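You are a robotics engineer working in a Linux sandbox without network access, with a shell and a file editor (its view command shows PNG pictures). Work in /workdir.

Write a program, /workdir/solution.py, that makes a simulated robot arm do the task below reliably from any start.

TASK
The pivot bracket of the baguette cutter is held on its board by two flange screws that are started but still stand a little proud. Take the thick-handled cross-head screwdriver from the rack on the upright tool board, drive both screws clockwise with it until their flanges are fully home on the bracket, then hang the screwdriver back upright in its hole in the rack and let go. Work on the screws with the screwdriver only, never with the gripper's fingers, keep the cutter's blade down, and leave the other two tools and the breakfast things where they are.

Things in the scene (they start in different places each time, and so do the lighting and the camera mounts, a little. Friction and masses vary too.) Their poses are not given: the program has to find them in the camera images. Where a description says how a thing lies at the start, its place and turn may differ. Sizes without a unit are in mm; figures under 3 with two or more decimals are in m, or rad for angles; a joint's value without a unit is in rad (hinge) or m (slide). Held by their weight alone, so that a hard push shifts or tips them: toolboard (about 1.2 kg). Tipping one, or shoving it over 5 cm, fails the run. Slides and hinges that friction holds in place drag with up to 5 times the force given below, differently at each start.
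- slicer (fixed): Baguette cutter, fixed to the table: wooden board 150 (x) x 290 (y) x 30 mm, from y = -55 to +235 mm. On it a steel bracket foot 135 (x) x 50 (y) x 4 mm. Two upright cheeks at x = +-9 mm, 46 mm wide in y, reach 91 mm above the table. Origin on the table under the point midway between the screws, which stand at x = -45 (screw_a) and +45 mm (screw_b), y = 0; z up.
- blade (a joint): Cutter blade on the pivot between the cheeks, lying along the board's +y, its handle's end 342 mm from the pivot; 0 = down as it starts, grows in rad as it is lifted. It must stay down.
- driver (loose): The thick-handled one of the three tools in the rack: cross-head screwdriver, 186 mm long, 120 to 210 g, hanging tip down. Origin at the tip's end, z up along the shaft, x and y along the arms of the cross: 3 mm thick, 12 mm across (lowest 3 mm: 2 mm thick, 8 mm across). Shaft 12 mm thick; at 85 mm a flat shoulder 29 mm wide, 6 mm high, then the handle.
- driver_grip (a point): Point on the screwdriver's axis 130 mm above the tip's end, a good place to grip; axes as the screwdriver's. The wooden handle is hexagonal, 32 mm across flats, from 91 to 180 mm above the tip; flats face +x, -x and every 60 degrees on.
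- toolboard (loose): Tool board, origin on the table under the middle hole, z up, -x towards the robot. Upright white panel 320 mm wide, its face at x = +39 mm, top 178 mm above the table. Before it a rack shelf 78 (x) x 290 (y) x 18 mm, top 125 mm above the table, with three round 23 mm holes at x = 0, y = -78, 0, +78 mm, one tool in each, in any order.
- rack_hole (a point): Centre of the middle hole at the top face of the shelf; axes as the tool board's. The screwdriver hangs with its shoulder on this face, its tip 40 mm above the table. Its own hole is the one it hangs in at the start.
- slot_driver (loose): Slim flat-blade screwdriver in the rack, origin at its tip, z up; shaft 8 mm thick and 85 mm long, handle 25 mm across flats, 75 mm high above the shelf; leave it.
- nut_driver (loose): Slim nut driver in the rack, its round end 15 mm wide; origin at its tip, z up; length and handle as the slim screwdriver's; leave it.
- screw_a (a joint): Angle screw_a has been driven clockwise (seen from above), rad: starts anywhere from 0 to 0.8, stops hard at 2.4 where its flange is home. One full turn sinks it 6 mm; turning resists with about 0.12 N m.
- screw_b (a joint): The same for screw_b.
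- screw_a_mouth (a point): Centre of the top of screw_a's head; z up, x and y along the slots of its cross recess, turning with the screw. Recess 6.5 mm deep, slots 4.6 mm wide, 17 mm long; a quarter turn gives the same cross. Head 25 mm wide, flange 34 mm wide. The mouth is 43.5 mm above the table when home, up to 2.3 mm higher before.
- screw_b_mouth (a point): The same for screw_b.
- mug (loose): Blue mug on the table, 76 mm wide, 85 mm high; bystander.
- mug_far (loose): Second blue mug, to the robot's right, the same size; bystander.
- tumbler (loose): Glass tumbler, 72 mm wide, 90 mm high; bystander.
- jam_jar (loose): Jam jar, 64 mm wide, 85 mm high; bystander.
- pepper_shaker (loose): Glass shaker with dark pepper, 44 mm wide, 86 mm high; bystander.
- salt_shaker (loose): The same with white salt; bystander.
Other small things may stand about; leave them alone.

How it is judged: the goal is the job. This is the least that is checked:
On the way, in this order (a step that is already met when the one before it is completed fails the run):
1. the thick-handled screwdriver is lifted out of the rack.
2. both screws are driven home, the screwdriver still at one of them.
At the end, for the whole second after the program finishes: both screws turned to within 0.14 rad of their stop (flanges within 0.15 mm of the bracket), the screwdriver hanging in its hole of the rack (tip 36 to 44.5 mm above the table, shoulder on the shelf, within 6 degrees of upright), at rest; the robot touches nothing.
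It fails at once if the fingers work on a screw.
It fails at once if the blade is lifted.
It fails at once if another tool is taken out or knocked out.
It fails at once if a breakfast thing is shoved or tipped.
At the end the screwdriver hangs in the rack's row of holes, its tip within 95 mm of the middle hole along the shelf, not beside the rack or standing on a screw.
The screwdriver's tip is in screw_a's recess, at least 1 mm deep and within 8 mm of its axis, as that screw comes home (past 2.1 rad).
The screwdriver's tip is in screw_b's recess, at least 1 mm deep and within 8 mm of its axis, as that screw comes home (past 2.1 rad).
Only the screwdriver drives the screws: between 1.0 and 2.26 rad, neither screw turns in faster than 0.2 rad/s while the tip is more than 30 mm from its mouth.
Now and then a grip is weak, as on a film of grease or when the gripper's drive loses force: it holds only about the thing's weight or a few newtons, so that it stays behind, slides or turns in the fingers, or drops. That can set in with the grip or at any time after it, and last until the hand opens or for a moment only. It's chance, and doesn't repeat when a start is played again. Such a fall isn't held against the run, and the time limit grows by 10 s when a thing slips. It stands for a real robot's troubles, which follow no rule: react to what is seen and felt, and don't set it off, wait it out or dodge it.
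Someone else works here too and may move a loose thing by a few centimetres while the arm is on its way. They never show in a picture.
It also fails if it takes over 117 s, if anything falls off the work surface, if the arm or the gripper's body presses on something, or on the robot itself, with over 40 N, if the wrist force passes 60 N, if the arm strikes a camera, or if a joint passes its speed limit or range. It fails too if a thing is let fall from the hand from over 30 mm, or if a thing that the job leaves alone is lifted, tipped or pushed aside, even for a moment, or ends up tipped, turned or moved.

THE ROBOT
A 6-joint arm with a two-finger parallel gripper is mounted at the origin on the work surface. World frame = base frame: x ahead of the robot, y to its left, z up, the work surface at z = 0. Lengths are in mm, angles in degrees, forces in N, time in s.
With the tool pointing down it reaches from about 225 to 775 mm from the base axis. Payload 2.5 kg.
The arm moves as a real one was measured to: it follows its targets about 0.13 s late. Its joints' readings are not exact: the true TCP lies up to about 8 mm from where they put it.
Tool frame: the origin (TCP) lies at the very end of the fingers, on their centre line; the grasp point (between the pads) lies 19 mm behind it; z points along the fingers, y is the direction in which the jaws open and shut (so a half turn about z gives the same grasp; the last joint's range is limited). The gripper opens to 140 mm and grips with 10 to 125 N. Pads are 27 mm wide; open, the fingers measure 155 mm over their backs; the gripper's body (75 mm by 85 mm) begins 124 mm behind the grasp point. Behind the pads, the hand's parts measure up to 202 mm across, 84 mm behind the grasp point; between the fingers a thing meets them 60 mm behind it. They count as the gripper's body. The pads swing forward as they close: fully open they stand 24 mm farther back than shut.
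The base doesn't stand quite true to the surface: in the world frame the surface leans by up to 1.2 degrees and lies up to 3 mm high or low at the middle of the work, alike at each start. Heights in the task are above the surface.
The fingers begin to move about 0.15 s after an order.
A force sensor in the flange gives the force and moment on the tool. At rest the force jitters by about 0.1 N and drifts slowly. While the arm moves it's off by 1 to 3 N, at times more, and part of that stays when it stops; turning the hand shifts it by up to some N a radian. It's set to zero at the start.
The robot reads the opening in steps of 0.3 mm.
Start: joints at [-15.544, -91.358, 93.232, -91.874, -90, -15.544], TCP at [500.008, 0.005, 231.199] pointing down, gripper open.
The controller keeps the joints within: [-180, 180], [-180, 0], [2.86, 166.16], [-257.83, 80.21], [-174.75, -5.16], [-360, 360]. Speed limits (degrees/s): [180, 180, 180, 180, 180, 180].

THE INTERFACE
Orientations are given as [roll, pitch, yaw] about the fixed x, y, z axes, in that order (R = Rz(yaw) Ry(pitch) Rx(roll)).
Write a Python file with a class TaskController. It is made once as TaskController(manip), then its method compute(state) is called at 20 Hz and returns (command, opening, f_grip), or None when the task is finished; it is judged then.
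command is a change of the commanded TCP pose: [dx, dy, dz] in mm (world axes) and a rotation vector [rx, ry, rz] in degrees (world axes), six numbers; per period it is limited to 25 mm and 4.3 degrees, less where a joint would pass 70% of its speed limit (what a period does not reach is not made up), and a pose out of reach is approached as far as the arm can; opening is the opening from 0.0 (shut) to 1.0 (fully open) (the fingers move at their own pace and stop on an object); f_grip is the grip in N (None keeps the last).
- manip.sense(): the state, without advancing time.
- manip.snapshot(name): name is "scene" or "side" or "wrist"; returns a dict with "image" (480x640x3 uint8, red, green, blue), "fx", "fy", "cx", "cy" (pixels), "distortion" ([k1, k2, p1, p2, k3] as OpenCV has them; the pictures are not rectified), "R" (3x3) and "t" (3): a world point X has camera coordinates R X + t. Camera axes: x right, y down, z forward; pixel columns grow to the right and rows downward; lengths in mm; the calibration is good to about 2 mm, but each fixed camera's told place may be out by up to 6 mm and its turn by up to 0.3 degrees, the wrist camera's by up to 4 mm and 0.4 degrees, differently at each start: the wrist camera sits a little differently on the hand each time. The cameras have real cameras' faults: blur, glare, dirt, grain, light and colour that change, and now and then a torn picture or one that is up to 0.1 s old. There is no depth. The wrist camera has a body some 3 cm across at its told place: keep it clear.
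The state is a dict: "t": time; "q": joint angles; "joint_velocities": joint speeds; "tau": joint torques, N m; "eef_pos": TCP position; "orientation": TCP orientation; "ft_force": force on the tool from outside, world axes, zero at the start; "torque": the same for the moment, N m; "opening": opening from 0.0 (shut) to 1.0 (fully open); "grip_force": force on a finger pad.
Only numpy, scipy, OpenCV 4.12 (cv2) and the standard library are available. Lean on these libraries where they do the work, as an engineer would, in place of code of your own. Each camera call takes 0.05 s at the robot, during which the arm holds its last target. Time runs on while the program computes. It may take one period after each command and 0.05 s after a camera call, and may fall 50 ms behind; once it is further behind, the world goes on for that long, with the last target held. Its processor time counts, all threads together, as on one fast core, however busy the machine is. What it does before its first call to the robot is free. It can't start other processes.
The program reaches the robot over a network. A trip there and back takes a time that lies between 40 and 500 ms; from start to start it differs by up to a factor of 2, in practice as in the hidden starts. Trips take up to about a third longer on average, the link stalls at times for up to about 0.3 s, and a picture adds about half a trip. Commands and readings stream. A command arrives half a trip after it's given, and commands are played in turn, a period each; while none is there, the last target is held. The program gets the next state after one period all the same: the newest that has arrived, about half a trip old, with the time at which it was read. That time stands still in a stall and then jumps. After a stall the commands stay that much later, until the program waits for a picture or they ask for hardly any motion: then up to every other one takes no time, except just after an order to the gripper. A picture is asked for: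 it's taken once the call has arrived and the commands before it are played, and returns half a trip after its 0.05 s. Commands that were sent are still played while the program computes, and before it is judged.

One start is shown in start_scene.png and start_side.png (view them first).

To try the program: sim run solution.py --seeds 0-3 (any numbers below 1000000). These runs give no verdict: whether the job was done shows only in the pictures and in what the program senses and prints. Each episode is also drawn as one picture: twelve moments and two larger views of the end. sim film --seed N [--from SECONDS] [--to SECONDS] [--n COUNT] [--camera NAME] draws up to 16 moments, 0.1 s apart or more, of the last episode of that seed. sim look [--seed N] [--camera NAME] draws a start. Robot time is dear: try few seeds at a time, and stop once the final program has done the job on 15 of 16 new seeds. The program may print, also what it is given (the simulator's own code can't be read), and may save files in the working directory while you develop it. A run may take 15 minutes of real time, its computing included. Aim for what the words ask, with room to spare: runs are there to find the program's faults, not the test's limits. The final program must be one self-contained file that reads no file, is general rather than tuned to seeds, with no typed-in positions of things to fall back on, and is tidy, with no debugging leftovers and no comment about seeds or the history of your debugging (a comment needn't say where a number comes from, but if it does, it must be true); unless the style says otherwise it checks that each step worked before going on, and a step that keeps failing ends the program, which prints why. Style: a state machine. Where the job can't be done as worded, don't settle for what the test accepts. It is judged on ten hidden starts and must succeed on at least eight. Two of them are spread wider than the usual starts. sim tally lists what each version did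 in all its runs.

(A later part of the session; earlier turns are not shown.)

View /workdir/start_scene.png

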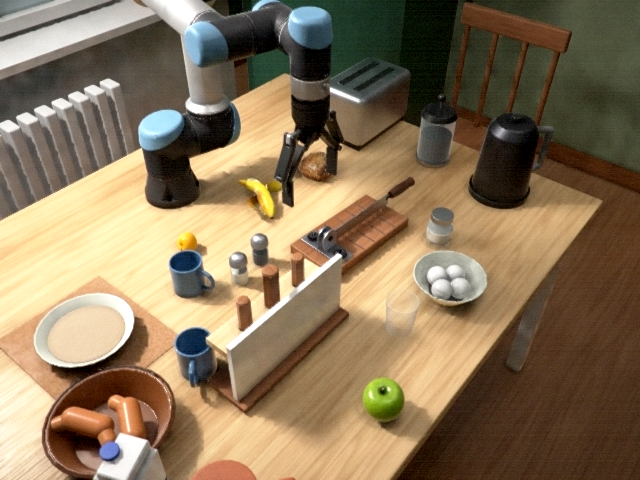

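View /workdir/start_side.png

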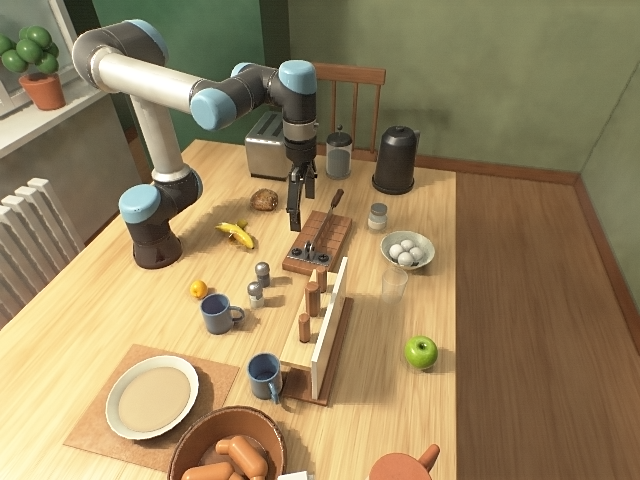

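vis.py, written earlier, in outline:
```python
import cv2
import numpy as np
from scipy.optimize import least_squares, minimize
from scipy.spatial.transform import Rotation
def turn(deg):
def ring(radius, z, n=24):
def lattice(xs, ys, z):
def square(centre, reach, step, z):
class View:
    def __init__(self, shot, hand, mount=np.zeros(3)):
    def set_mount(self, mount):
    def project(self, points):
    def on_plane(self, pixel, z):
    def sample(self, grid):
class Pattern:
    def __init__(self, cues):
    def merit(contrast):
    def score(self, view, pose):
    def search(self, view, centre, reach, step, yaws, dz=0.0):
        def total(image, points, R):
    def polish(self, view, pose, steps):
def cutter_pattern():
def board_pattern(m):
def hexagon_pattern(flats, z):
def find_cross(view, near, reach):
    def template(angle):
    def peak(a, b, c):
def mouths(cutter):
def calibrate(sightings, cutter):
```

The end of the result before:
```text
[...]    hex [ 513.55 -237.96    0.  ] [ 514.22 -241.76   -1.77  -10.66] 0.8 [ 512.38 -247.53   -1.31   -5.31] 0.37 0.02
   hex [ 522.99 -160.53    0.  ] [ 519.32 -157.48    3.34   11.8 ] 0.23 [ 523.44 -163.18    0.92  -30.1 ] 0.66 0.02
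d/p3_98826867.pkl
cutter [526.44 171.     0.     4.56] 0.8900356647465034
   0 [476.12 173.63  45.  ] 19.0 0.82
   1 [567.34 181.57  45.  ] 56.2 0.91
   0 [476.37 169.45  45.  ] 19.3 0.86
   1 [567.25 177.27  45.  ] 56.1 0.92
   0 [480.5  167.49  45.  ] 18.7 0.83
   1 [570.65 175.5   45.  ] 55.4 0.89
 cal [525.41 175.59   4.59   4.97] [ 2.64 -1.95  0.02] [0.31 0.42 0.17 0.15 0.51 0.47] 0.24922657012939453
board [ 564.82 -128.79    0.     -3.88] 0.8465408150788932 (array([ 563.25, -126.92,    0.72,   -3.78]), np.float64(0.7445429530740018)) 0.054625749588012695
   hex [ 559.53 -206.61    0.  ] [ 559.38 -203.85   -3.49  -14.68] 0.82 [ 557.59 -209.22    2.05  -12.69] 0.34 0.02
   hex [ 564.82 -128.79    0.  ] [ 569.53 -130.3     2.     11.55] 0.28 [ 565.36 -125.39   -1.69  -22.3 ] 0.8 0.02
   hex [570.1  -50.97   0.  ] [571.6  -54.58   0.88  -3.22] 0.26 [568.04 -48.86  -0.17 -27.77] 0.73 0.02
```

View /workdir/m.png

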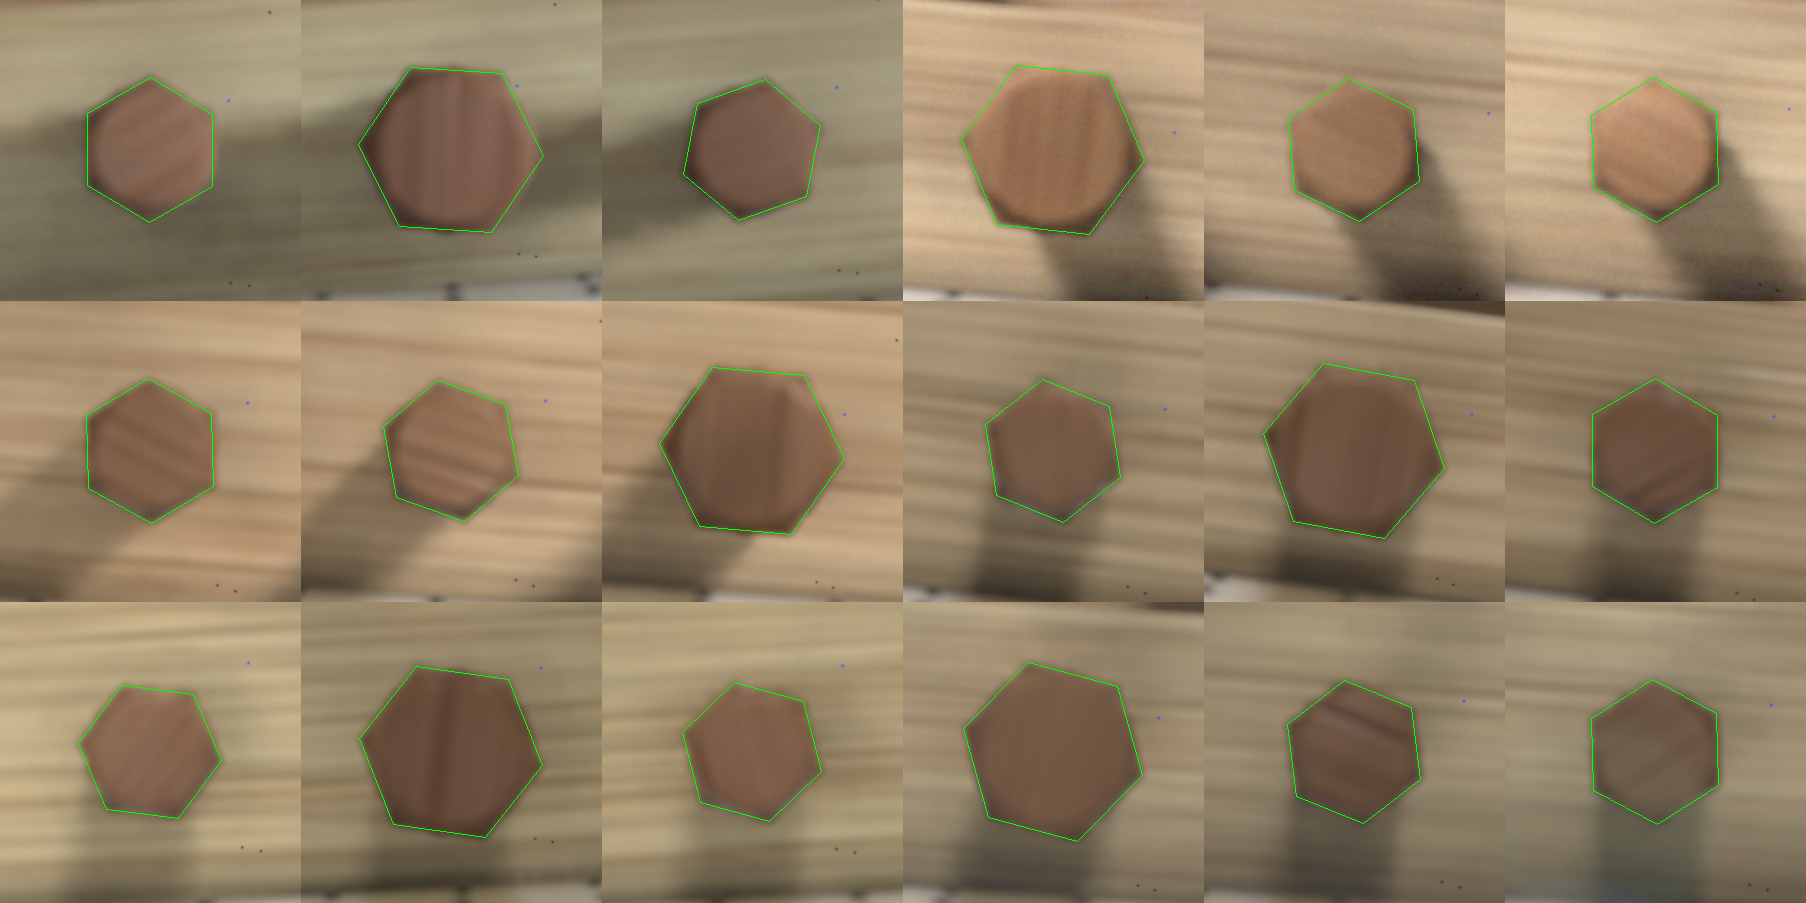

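```bash
cd /workdir; cat vis.py > probe4.py; cat >> probe4.py <<'E'
import pickle
np.set_printoptions(precision=2,suppress=True,linewidth=160)
C=cutter_pattern();B=board_pattern(4);BF=board_pattern(1.5);H=hexagon_pattern(32,220)
class TaskController:
    def __init__(s,m):
        s.m=m; s.g=s.run(); next(s.g); s.rec=[]; s.log=[]; s.mount=np.zeros(3); s.op=1.; s.f=None; s.tag=''; s.p=np.zeros(3); s.yaw=0
    def compute(s,st):
        s.log.append((s.tag,st,s.p.copy(),s.yaw))
        try: return s.g.send(st)
        except StopIteration: return None
    def snap(s,tag,n='wrist'):
        d=s.m.snapshot(n); d['st']=s.m.sense(); d['tag']=tag; d['mount']=s.mount; s.rec.append(d); return View(d,turn(s.yaw),s.mount)
    def step(s,d):
        s.p=s.p+d[:3]; s.yaw+=d[5]
        s.st=yield (np.array(d,float),s.op,s.f)
    def wait(s,n):
        for i in range(n): yield from s.step(np.zeros(6))
    def go(s,p,yaw,v=12):
        d=np.r_[np.array(p)-s.p,0,0,yaw-s.yaw]
        n=int(max(10,np.linalg.norm(d[:3])/v,abs(d[5])/2.7))
        u=np.linspace(0,1,n+1); u=u*u*(3-2*u)
        for i in range(n): yield from s.step(d*(u[i+1]-u[i]))
        yield from s.wait(8)
    def run(s):
        s.st=yield
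        s.p=s.st['eef_pos'].copy(); s.yaw=0
        yield from s.go([570,50,420],0); v=s.snap('s1')
        c,_=C.polish(v,C.search(v,v.on_plane((320,200),40),280,3,np.arange(-60,61,6)),[2,2,0,2]); sg=[]; angs={}
        for y in (-60,0,60):
            yield from s.go([*c[:2],200],y); v=s.snap('cal')
            for k,m in enumerate(mouths(c)):
                p,ang,sc=find_cross(v,m,9)
                if sc>.65: sg.append((v,k,v.project(p))); angs[k]=ang
        c,s.mount,res=calibrate(sg,c); print(c,s.mount,res,angs)
        yield from s.go([*c[:2],300],30)
        yield from s.go([600,-200,440],0); v=s.snap('s2')
        b,_=B.polish(v,B.search(v,v.on_plane((320,200),150),240,4,np.arange(-45,46,2.5)),[2,2,0,1]); b,_=BF.polish(v,b,[1,1,3,.5])
        hs=[b[:3]+turn(b[3])@[0,y,0] for y in HOLES_Y]
        sc=[H.score(v,H.search(v,p,6,1,np.arange(-30,30,10),b[2])) for p in hs]; print(b,sc)
        p=hs[np.argmax(sc)]
        yield from s.go(p+turn(b[3])@[-70,-18,260],b[3]); v=s.snap('h')
        h,sc=H.polish(v,H.search(v,p,12,.7,np.arange(-30,30,6),b[2]),[.5,.5,4,3]); print('hex',h,sc)
        if sc<.6: return
        gy=b[3]+(h[3]+30-b[3]+30)%60-30
        s.op=58/140
        yield from s.go([*h[:2],250],gy); s.snap('pre')
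        s.tag='down'; yield from s.go([*h[:2],170+b[2]],gy,6); s.snap('pre2')
        s.tag='close'; s.op=0; s.f=20; yield from s.wait(25); print('closed',s.st['opening']*140,s.st['ft_force'],s.st['grip_force'])
        s.f=100; yield from s.wait(15); print('closed',s.st['opening']*140,s.st['ft_force'],s.st['grip_force']); s.snap('grip')
        s.tag='lift'; yield from s.go([*h[:2],370],gy,8); print('lifted',s.st['opening']*140,s.st['ft_force']); s.snap('lift')
        m=mouths(c)[0]; s.tag='carry'
        yield from s.go([*m[:2],370],gy); s.snap('tip')
        yield from s.go([*(m+turn(c[3])@[0,-90,0])[:2],260],gy); s.snap('tip')
        yield from s.go([*(m+turn(c[3])@[0,-40,0])[:2],200],gy); s.snap('tip')
        yield from s.go(m+[0,0,140],gy); s.snap('tip')
        yield from s.wait(10); f0=s.st['ft_force'].copy(); s.tag='touch'
        for i in range(250):
            yield from s.step(np.r_[0,0,-.1,0,0,0])
            if s.st['ft_force'][2]-f0[2]>5: break
        yield from s.wait(20); print('touch',s.p-m,s.st['eef_pos']-m,s.st['ft_force']-f0); s.snap('touch')
        s.tag='up';yield from s.go(s.p+[0,0,20],gy)
        f='d/p4_%08d.pkl'%np.random.default_rng(int(s.rec[0]['image'].sum())).integers(1e8); print(f,gy,angs)
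        pickle.dump((s.rec,c,b,h,s.log),open(f,'wb'))
E
sim run probe4.py --seeds 1,5,6 | grep -v drawn; cat > t4.py <<'E'
from vis import *
import pickle,glob,time
rows=[]
for f in sorted(glob.glob('d/p4*')):
  r,c,b,h,log=pickle.load(open(f,'rb')); ims=[]
  for d in r:
    if d['tag'] in('grip','lift','tip','touch'):
      ims.append(cv2.resize(d['image'][190:340,280:410],None,fx=2,fy=2,interpolation=cv2.INTER_CUBIC))
  rows.append(np.hstack(ims))
cv2.imwrite('m.png',np.vstack(rows)[...,::-1].astype(np.uint8))
cv2.imwrite('m0.png',np.hstack([d['image'] for d in r if d['tag'] in ('pre2','lift','touch')])[...,::-1])
E
python3 t4.py
```

View /workdir/m.png

View /workdir/m0.png

```text
seed 1: ran (34.53 s, 0.33 s of it while the program computed)
  peaks (forces smoothed over 0.04 s; joint_speed as a share of its limit): {'wrist_N': 4.8, 'joint_speed': 0.54}
  printed:
    [560.16 113.16   4.07   4.06] [ 1.78 -2.34 -0.03] [0.11 0.13 0.15 0.13 0.06 0.12] {0: np.float64(77.07305681705475), 1: np.float64(56.812079429626465)}
    [ 646.58 -244.66    2.57    4.33] [np.float64(0.20182106885420958), np.float64(0.7553276285230006), np.float64(0.263010525683648)]
    hex [ 649.58 -243.57   -1.29   -4.5 ] 0.8836445104686832
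    closed 31.62599999999999 [1.25 1.41 0.77] 21.080660852312576
    closed 29.868999999999993 [1.19 1.31 2.71] 98.12333628118722
    lifted 29.868999999999993 [ 1.28  0.98 -0.93]
    touch [ -0.    0.  128.4] [  0.05  -0.3  128.38] [ 0.69 -1.11  0.33]
    d/p4_22265117.pkl 25.498946523789094 {0: np.float64(77.07305681705475), 1: np.float64(56.812079429626465)}
seed 5: ran (35.75 s, 0.38 s of it while the program computed)
  peaks (forces smoothed over 0.04 s; joint_speed as a share of its limit): {'wrist_N': 8.11, 'joint_speed': 0.64}
  printed:
    [499.44  17.89   0.6   17.22] [-3.15  1.67  0.03] [0.06 0.16 0.05 0.17 0.08 0.01] {0: np.float64(19.91453766822815), 1: np.float64(33.50178861618042)}
    [ 598.19 -233.56   -0.35   -4.47] [np.float64(0.16068751305824194), np.float64(0.22211323069460884), np.float64(0.606752267462254)]
    hex [ 604.87 -157.34   -4.68   -4.75] 0.8001895330561237
    closed 31.62599999999999 [-0.82 -0.29  0.8 ] 21.18826426943997
    closed 30.119999999999994 [-0.47 -0.43  2.63] 97.95884242180364
    lifted 30.119999999999994 [-0.06 -0.46 -1.15]
    touch [ -0.   -0.  129.9] [  0.36  -0.07 130.48] [-0.61  0.57  9.43]
    d/p4_33964287.pkl 25.248534731754688 {0: np.float64(19.91453766822815), 1: np.float64(33.50178861618042)}
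seed 6: ran (31.93 s, 0.39 s of it while the program computed)
  peaks (forces smoothed over 0.04 s; joint_speed as a share of its limit): {'wrist_N': 8.23, 'joint_speed': 0.51}
  printed:
    [509.42  77.19   4.75   9.19] [0.99 1.43 0.01] [0.11 0.12 0.1  0.13 0.11] {0: np.float64(18.990944027900696), 1: np.float64(26.38533639907837)}
    [ 591.72 -212.56    3.93   -5.98] [np.float64(0.49629508718828036), np.float64(0.2899453941591173), np.float64(0.12408724222271235)]
    hex [ 583.87 -291.13   -0.3    -6.95] 0.7716836444510795
    closed 31.62599999999999 [-1.26  0.58  1.06] 21.36915144044906
    closed 29.617999999999995 [-1.04  0.25  3.04] 98.20192576204306
    lifted 29.617999999999995 [-1.84  0.   -1.21]
    touch [ -0.    0.  133.7] [  0.35   0.04 134.3 ] [-0.96  0.63  9.82]
    d/p4_62340168.pkl 23.051664825227604 {0: np.float64(18.990944027900696), 1: np.float64(26.38533639907837)}
3 run
```

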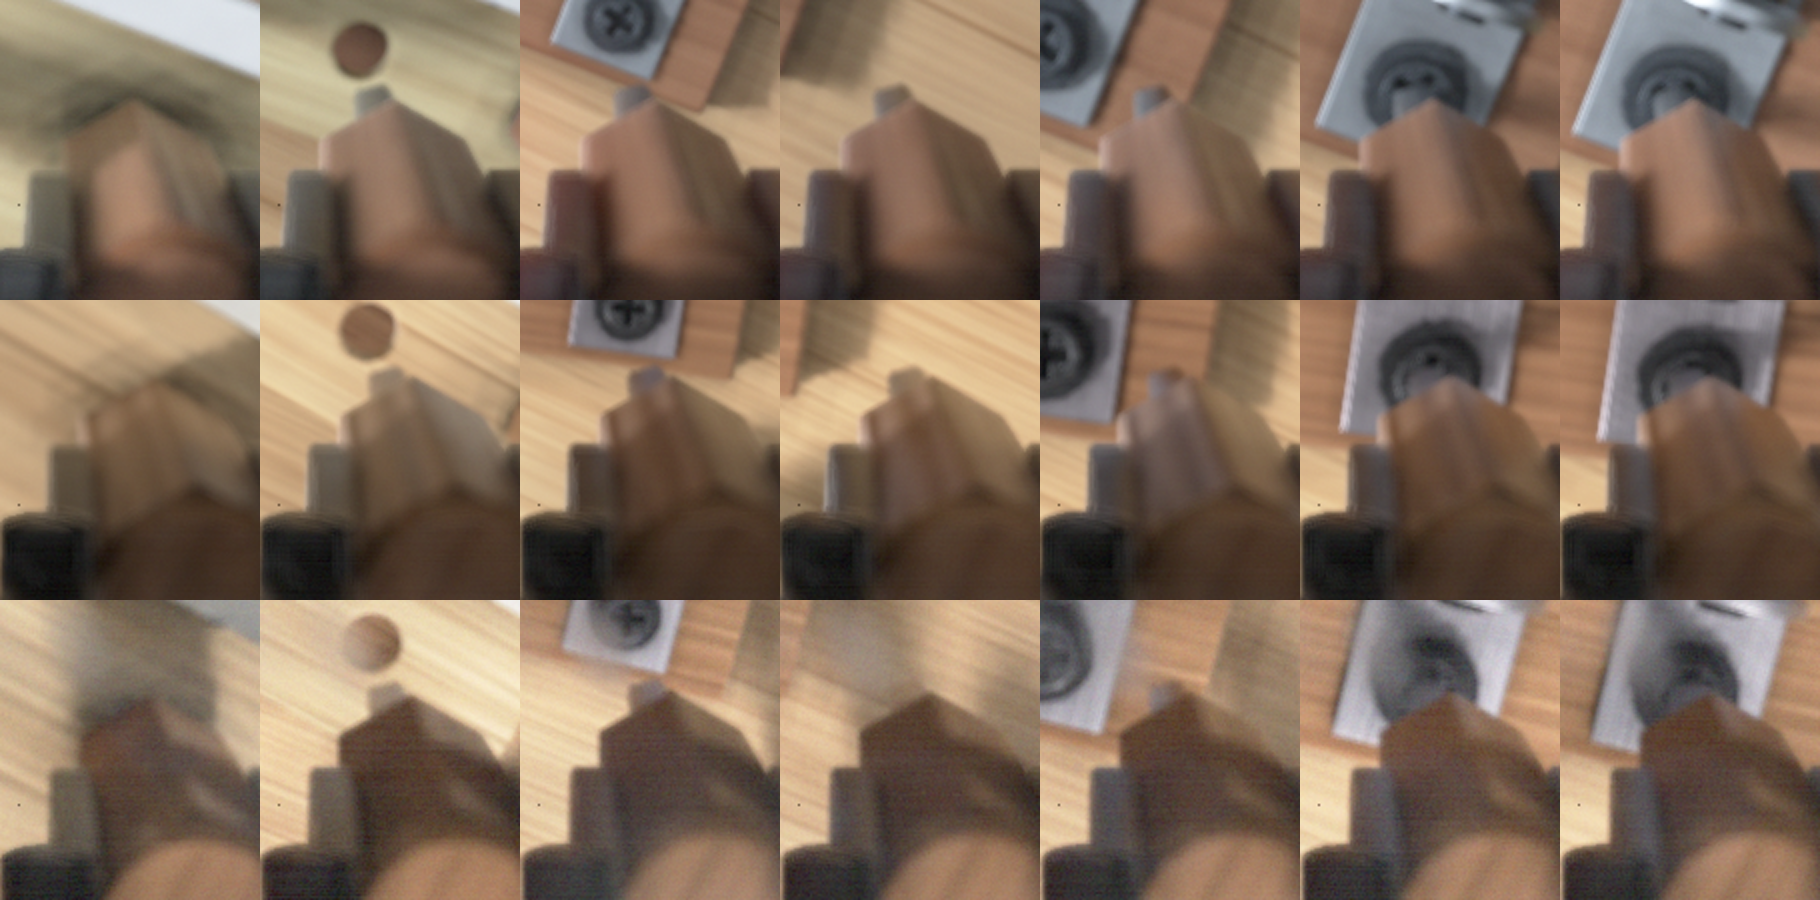

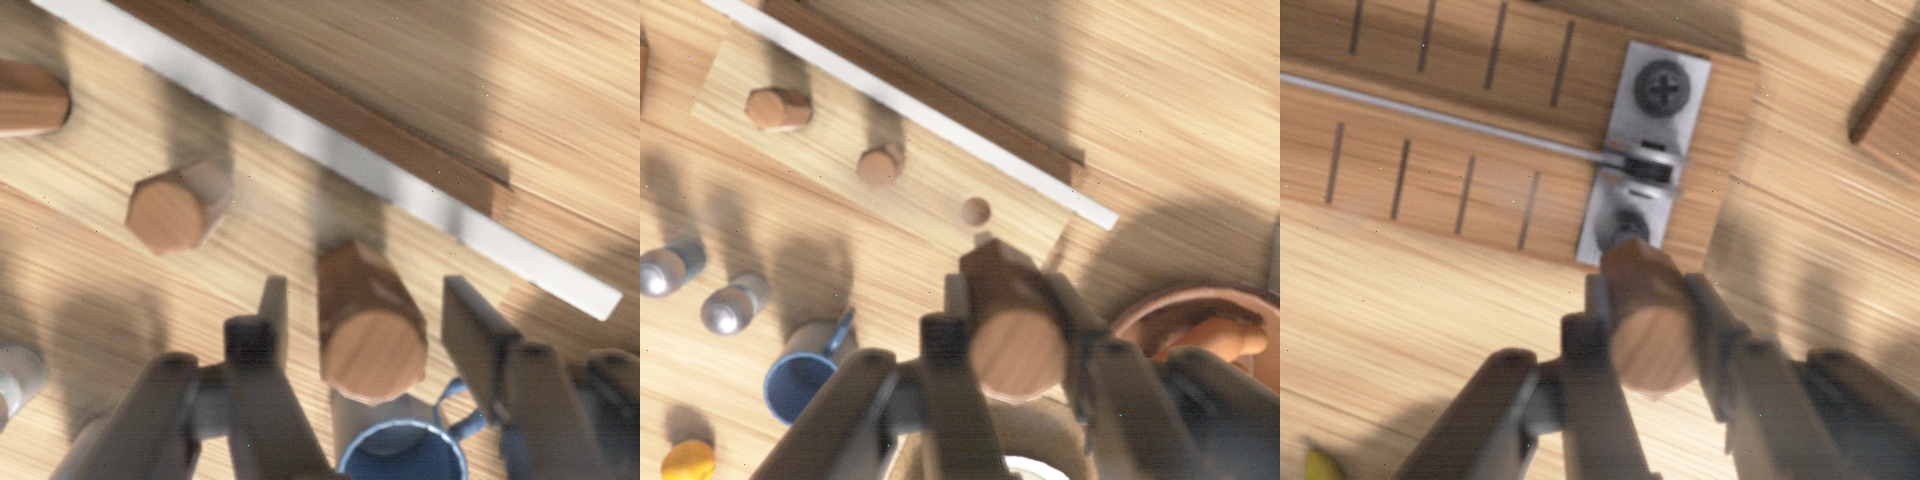

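```bash
cd /workdir; python3 -c "import matplotlib; print(matplotlib.__version__)"; cat > t5.py <<'E'
from vis import *
import pickle,glob,time
np.set_printoptions(precision=2,suppress=True,linewidth=160)
for f in sorted(glob.glob('d/p4*')):
  r,c,b,h,log=pickle.load(open(f,'rb')); print(f)
  L=[l for l in log if l[0]=='touch']
  for l in L[-45::2]:
    s=l[1]; print(round(s['t'],2),l[2],s['eef_pos'],s['ft_force'],s['torque']*100)
E
python3 t5.py
```

```text
d/p4_22265117.pkl
29.57 [515.27 109.98 179.87] [515.19 109.94 180.45] [ 1.36  1.13 -0.88] [-12.3    1.64   2.55]
29.71 [515.27 109.98 179.67] [515.19 109.93 180.17] [ 1.38  1.11 -0.8 ] [-12.18   1.72   2.29]
29.81 [515.27 109.98 179.47] [515.19 109.93 179.97] [ 0.97  1.05 -0.93] [-13.03   1.51   1.78]
29.89 [515.27 109.98 179.27] [515.19 109.93 179.8 ] [ 1.24  0.91 -0.77] [-13.88   2.6    1.29]
30.01 [515.27 109.98 179.07] [515.19 109.93 179.57] [ 1.2   1.19 -0.69] [-13.68   1.65   1.09]
30.11 [515.27 109.98 178.87] [515.19 109.93 179.37] [ 0.8   0.89 -0.64] [-12.83   1.69   0.95]
30.21 [515.27 109.98 178.67] [515.21 109.93 179.19] [ 0.94  1.21 -0.32] [-11.06   4.8    2.49]
30.31 [515.27 109.98 178.47] [515.24 109.94 179.07] [0.59 1.17 0.94] [-10.26  13.37   2.56]
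30.4 [515.27 109.98 178.27] [515.28 109.95 178.95] [0.8  1.54 1.63] [-5.84 18.14  3.5 ]
30.5 [515.27 109.98 178.07] [515.31 109.95 178.83] [0.62 1.56 2.8 ] [-4.61 25.56  2.91]
30.61 [515.27 109.98 177.87] [515.38 109.91 178.67] [0.93 1.47 2.99] [-15.59   5.97   1.97]
30.7 [515.27 109.98 177.67] [515.41 109.91 178.54] [0.91 1.48 3.47] [-14.6   12.26   1.99]
30.81 [515.27 109.98 177.47] [515.45 109.91 178.4 ] [0.69 1.25 4.7 ] [-12.41  17.67   2.21]
30.89 [515.27 109.98 177.47] [515.47 109.92 178.28] [0.68 1.46 5.37] [-10.71  22.43   1.32]
31.01 [515.27 109.98 177.47] [515.29 109.71 177.68] [ 1.65 -0.26 -0.52] [-78.43 -22.55   1.37]
31.09 [515.27 109.98 177.47] [515.31 109.68 177.52] [ 1.72 -0.17 -0.45] [-77.92 -23.67   1.58]
31.19 [515.27 109.98 177.47] [515.31 109.67 177.46] [ 1.69 -0.28 -0.73] [-77.64 -23.2    1.48]
31.29 [515.27 109.98 177.47] [515.32 109.68 177.45] [ 1.55 -0.36 -0.45] [-77.58 -23.15   1.36]
31.39 [515.27 109.98 177.47] [515.31 109.68 177.44] [ 1.51 -0.16 -0.52] [-77.06 -22.41   1.03]
31.49 [515.27 109.98 177.47] [515.31 109.68 177.44] [ 1.31 -0.27 -0.57] [-77.06 -22.49   1.02]
31.61 [515.27 109.98 177.47] [515.31 109.68 177.44] [ 1.48 -0.4  -0.36] [-78.16 -24.26   1.99]
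31.7 [515.27 109.98 177.47] [515.32 109.67 177.44] [ 1.45 -0.33 -0.33] [-77.75 -23.01   1.62]
31.81 [515.27 109.98 177.47] [515.31 109.68 177.44] [ 1.63 -0.19 -0.65] [-77.85 -23.21   1.85]
d/p4_33964287.pkl
30.54 [456.46   4.57 177.9 ] [456.37   4.59 178.73] [-0.28 -0.45 -0.95] [-2.28  4.21  3.27]
30.69 [456.46   4.57 177.7 ] [456.37   4.59 178.36] [-0.62 -0.53 -0.97] [-2.43  4.79  3.24]
30.8 [456.46   4.57 177.5 ] [456.36   4.59 178.15] [-0.66 -0.49 -0.9 ] [-2.49  4.91  2.64]
30.86 [456.46   4.57 177.3 ] [456.37   4.6  178.08] [-0.63 -0.66 -0.97] [-2.52  4.09  3.21]
30.95 [456.46   4.57 177.1 ] [456.37   4.59 177.9 ] [-0.57 -0.59 -1.35] [-1.38  2.79  1.7 ]
31.09 [456.46   4.57 176.9 ] [456.37   4.59 177.6 ] [-0.49 -0.4  -1.22] [-2.04  3.55  3.58]
31.21 [456.46   4.57 176.7 ] [456.37   4.6  177.38] [-0.67 -0.46 -1.16] [-1.7   3.28  2.78]
31.29 [456.46   4.57 176.5 ] [456.39   4.59 177.23] [-0.74 -0.52 -0.1 ] [1.11 9.42 4.37]
31.41 [456.46   4.57 176.3 ] [456.42   4.59 177.07] [-0.76 -0.28  0.68] [ 5.96 16.65  4.2 ]
31.5 [456.46   4.57 176.1 ] [456.46   4.59 176.95] [-0.98 -0.46  1.64] [ 9.24 22.21  3.18]
31.6 [456.46   4.57 175.9 ] [456.49   4.59 176.81] [-1.13 -0.36  2.81] [13.61 30.81  4.32]
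31.68 [456.46   4.57 175.7 ] [456.52   4.59 176.72] [-1.37 -0.25  3.6 ] [16.64 34.85  4.31]
31.72 [456.46   4.57 175.5 ] [456.53   4.59 176.66] [-1.26 -0.18  4.08] [18.02 37.81  4.26]
31.88 [456.46   4.57 175.5 ] [456.59   4.58 176.44] [-1.6  -0.2   5.49] [24.07 49.26  3.8 ]
31.99 [456.46   4.57 175.5 ] [456.68   4.52 176.29] [-1.   -0.64  6.07] [ 3.79 21.97  4.97]
32.1 [456.46   4.57 175.5 ] [456.78   4.5  176.2 ] [-1.2  -0.86  7.65] [11.27 29.56  3.78]
32.18 [456.46   4.57 175.5 ] [456.8    4.5  176.12] [-1.49 -0.47  8.38] [13.33 34.56  4.95]
32.27 [456.46   4.57 175.5 ] [456.81   4.49 176.09] [-1.1  -0.55  8.55] [12.88 35.14  5.14]
32.36 [456.46   4.57 175.5 ] [456.82   4.49 176.08] [-1.43 -0.63  8.48] [12.02 34.93  4.35]
32.48 [456.46   4.57 175.5 ] [456.81   4.49 176.07] [-1.3  -0.66  8.44] [11.57 34.23  4.26]
32.59 [456.46   4.57 175.5 ] [456.81   4.49 176.07] [-1.29 -0.5   8.4 ] [12.54 34.77  4.45]
32.69 [456.46   4.57 175.5 ] [456.82   4.49 176.07] [-1.24 -0.66  8.43] [12.76 34.49  4.42]
32.8 [456.46   4.57 175.5 ] [456.81   4.49 176.07] [-1.15 -0.4   8.23] [11.66 35.39  4.01]
d/p4_62340168.pkl
27.03 [464.99  70.01 185.85] [465.01  69.97 186.52] [-1.19 -0.37 -0.54] [-12.16  -1.81  -4.51]
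27.15 [464.99  70.01 185.65] [465.03  69.98 186.22] [-0.63 -0.04 -0.78] [ -8.89 -24.45  -3.79]
27.25 [464.99  70.01 185.45] [465.04  69.99 186.  ] [-0.79 -0.16 -0.34] [ -8.08 -23.6   -3.58]
27.31 [464.99  70.01 185.25] [465.04  69.98 185.89] [-0.73 -0.18 -0.17] [ -8.55 -23.17  -2.75]
27.45 [464.99  70.01 185.05] [465.04  69.99 185.61] [-0.73 -0.11 -0.29] [ -8.63 -24.95  -3.09]
27.55 [464.99  70.01 184.85] [465.05  69.99 185.43] [-0.7   0.11 -0.25] [ -8.57 -25.31  -3.34]
27.62 [464.99  70.01 184.65] [465.05  69.99 185.29] [-0.69  0.14 -0.05] [ -8.25 -24.52  -3.05]
27.75 [464.99  70.01 184.45] [465.06  69.98 185.04] [-0.95  0.01 -0.04] [ -8.85 -23.51  -3.67]
27.81 [464.99  70.01 184.25] [465.06  69.99 184.93] [-0.89 -0.07 -0.1 ] [ -7.05 -22.65  -3.68]
27.94 [464.99  70.01 184.05] [465.07  69.98 184.68] [-0.82  0.02  0.1 ] [ -7.03 -22.1   -3.4 ]
28.05 [464.99  70.01 183.85] [465.07  69.99 184.47] [-0.93  0.03 -0.03] [ -6.3  -23.31  -3.04]
28.12 [464.99  70.01 183.65] [465.09  69.99 184.34] [-1.1  -0.05  1.34] [ -2.69 -15.4   -3.65]
28.25 [464.99  70.01 183.45] [465.17  70.02 184.25] [-1.51  0.26  3.8 ] [ 7.44  2.45 -2.56]
28.35 [464.99  70.01 183.45] [465.23  70.03 184.17] [-1.55  0.61  5.62] [15.29 16.31 -2.37]
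28.44 [464.99  70.01 183.45] [465.28  70.04 184.1 ] [-1.77  0.79  7.35] [21.3  28.13 -3.  ]
28.55 [464.99  70.01 183.45] [465.33  70.04 184.05] [-2.    0.81  8.29] [25.14 37.64 -3.03]
28.61 [464.99  70.01 183.45] [465.34  70.05 184.04] [-2.11  0.7   8.24] [25.99 38.18 -2.69]
28.76 [464.99  70.01 183.45] [465.34  70.05 184.04] [-1.96  0.65  8.43] [25.91 38.2  -2.93]
28.82 [464.99  70.01 183.45] [465.34  70.04 184.04] [-2.    0.82  8.47] [26.8  39.31 -3.52]
28.94 [464.99  70.01 183.45] [465.34  70.05 184.04] [-2.09  0.63  8.4 ] [25.68 40.05 -2.39]
29.03 [464.99  70.01 183.45] [465.34  70.05 184.04] [-1.86  0.58  8.44] [26.3  39.54 -2.75]
29.13 [464.99  70.01 183.45] [465.34  70.05 184.04] [-1.99  0.71  8.52] [26.03 39.25 -3.17]
29.21 [464.99  70.01 183.45] [465.34  70.04 184.04] [-2.    0.52  8.49] [25.27 38.5  -2.37]
Traceback (most recent call last):
  File "<string>", line 1, in <module>
    import matplotlib; print(matplotlib.__version__)
    ^^^^^^^^^^^^^^^^^
ModuleNotFoundError: No module named 'matplotlib'
```

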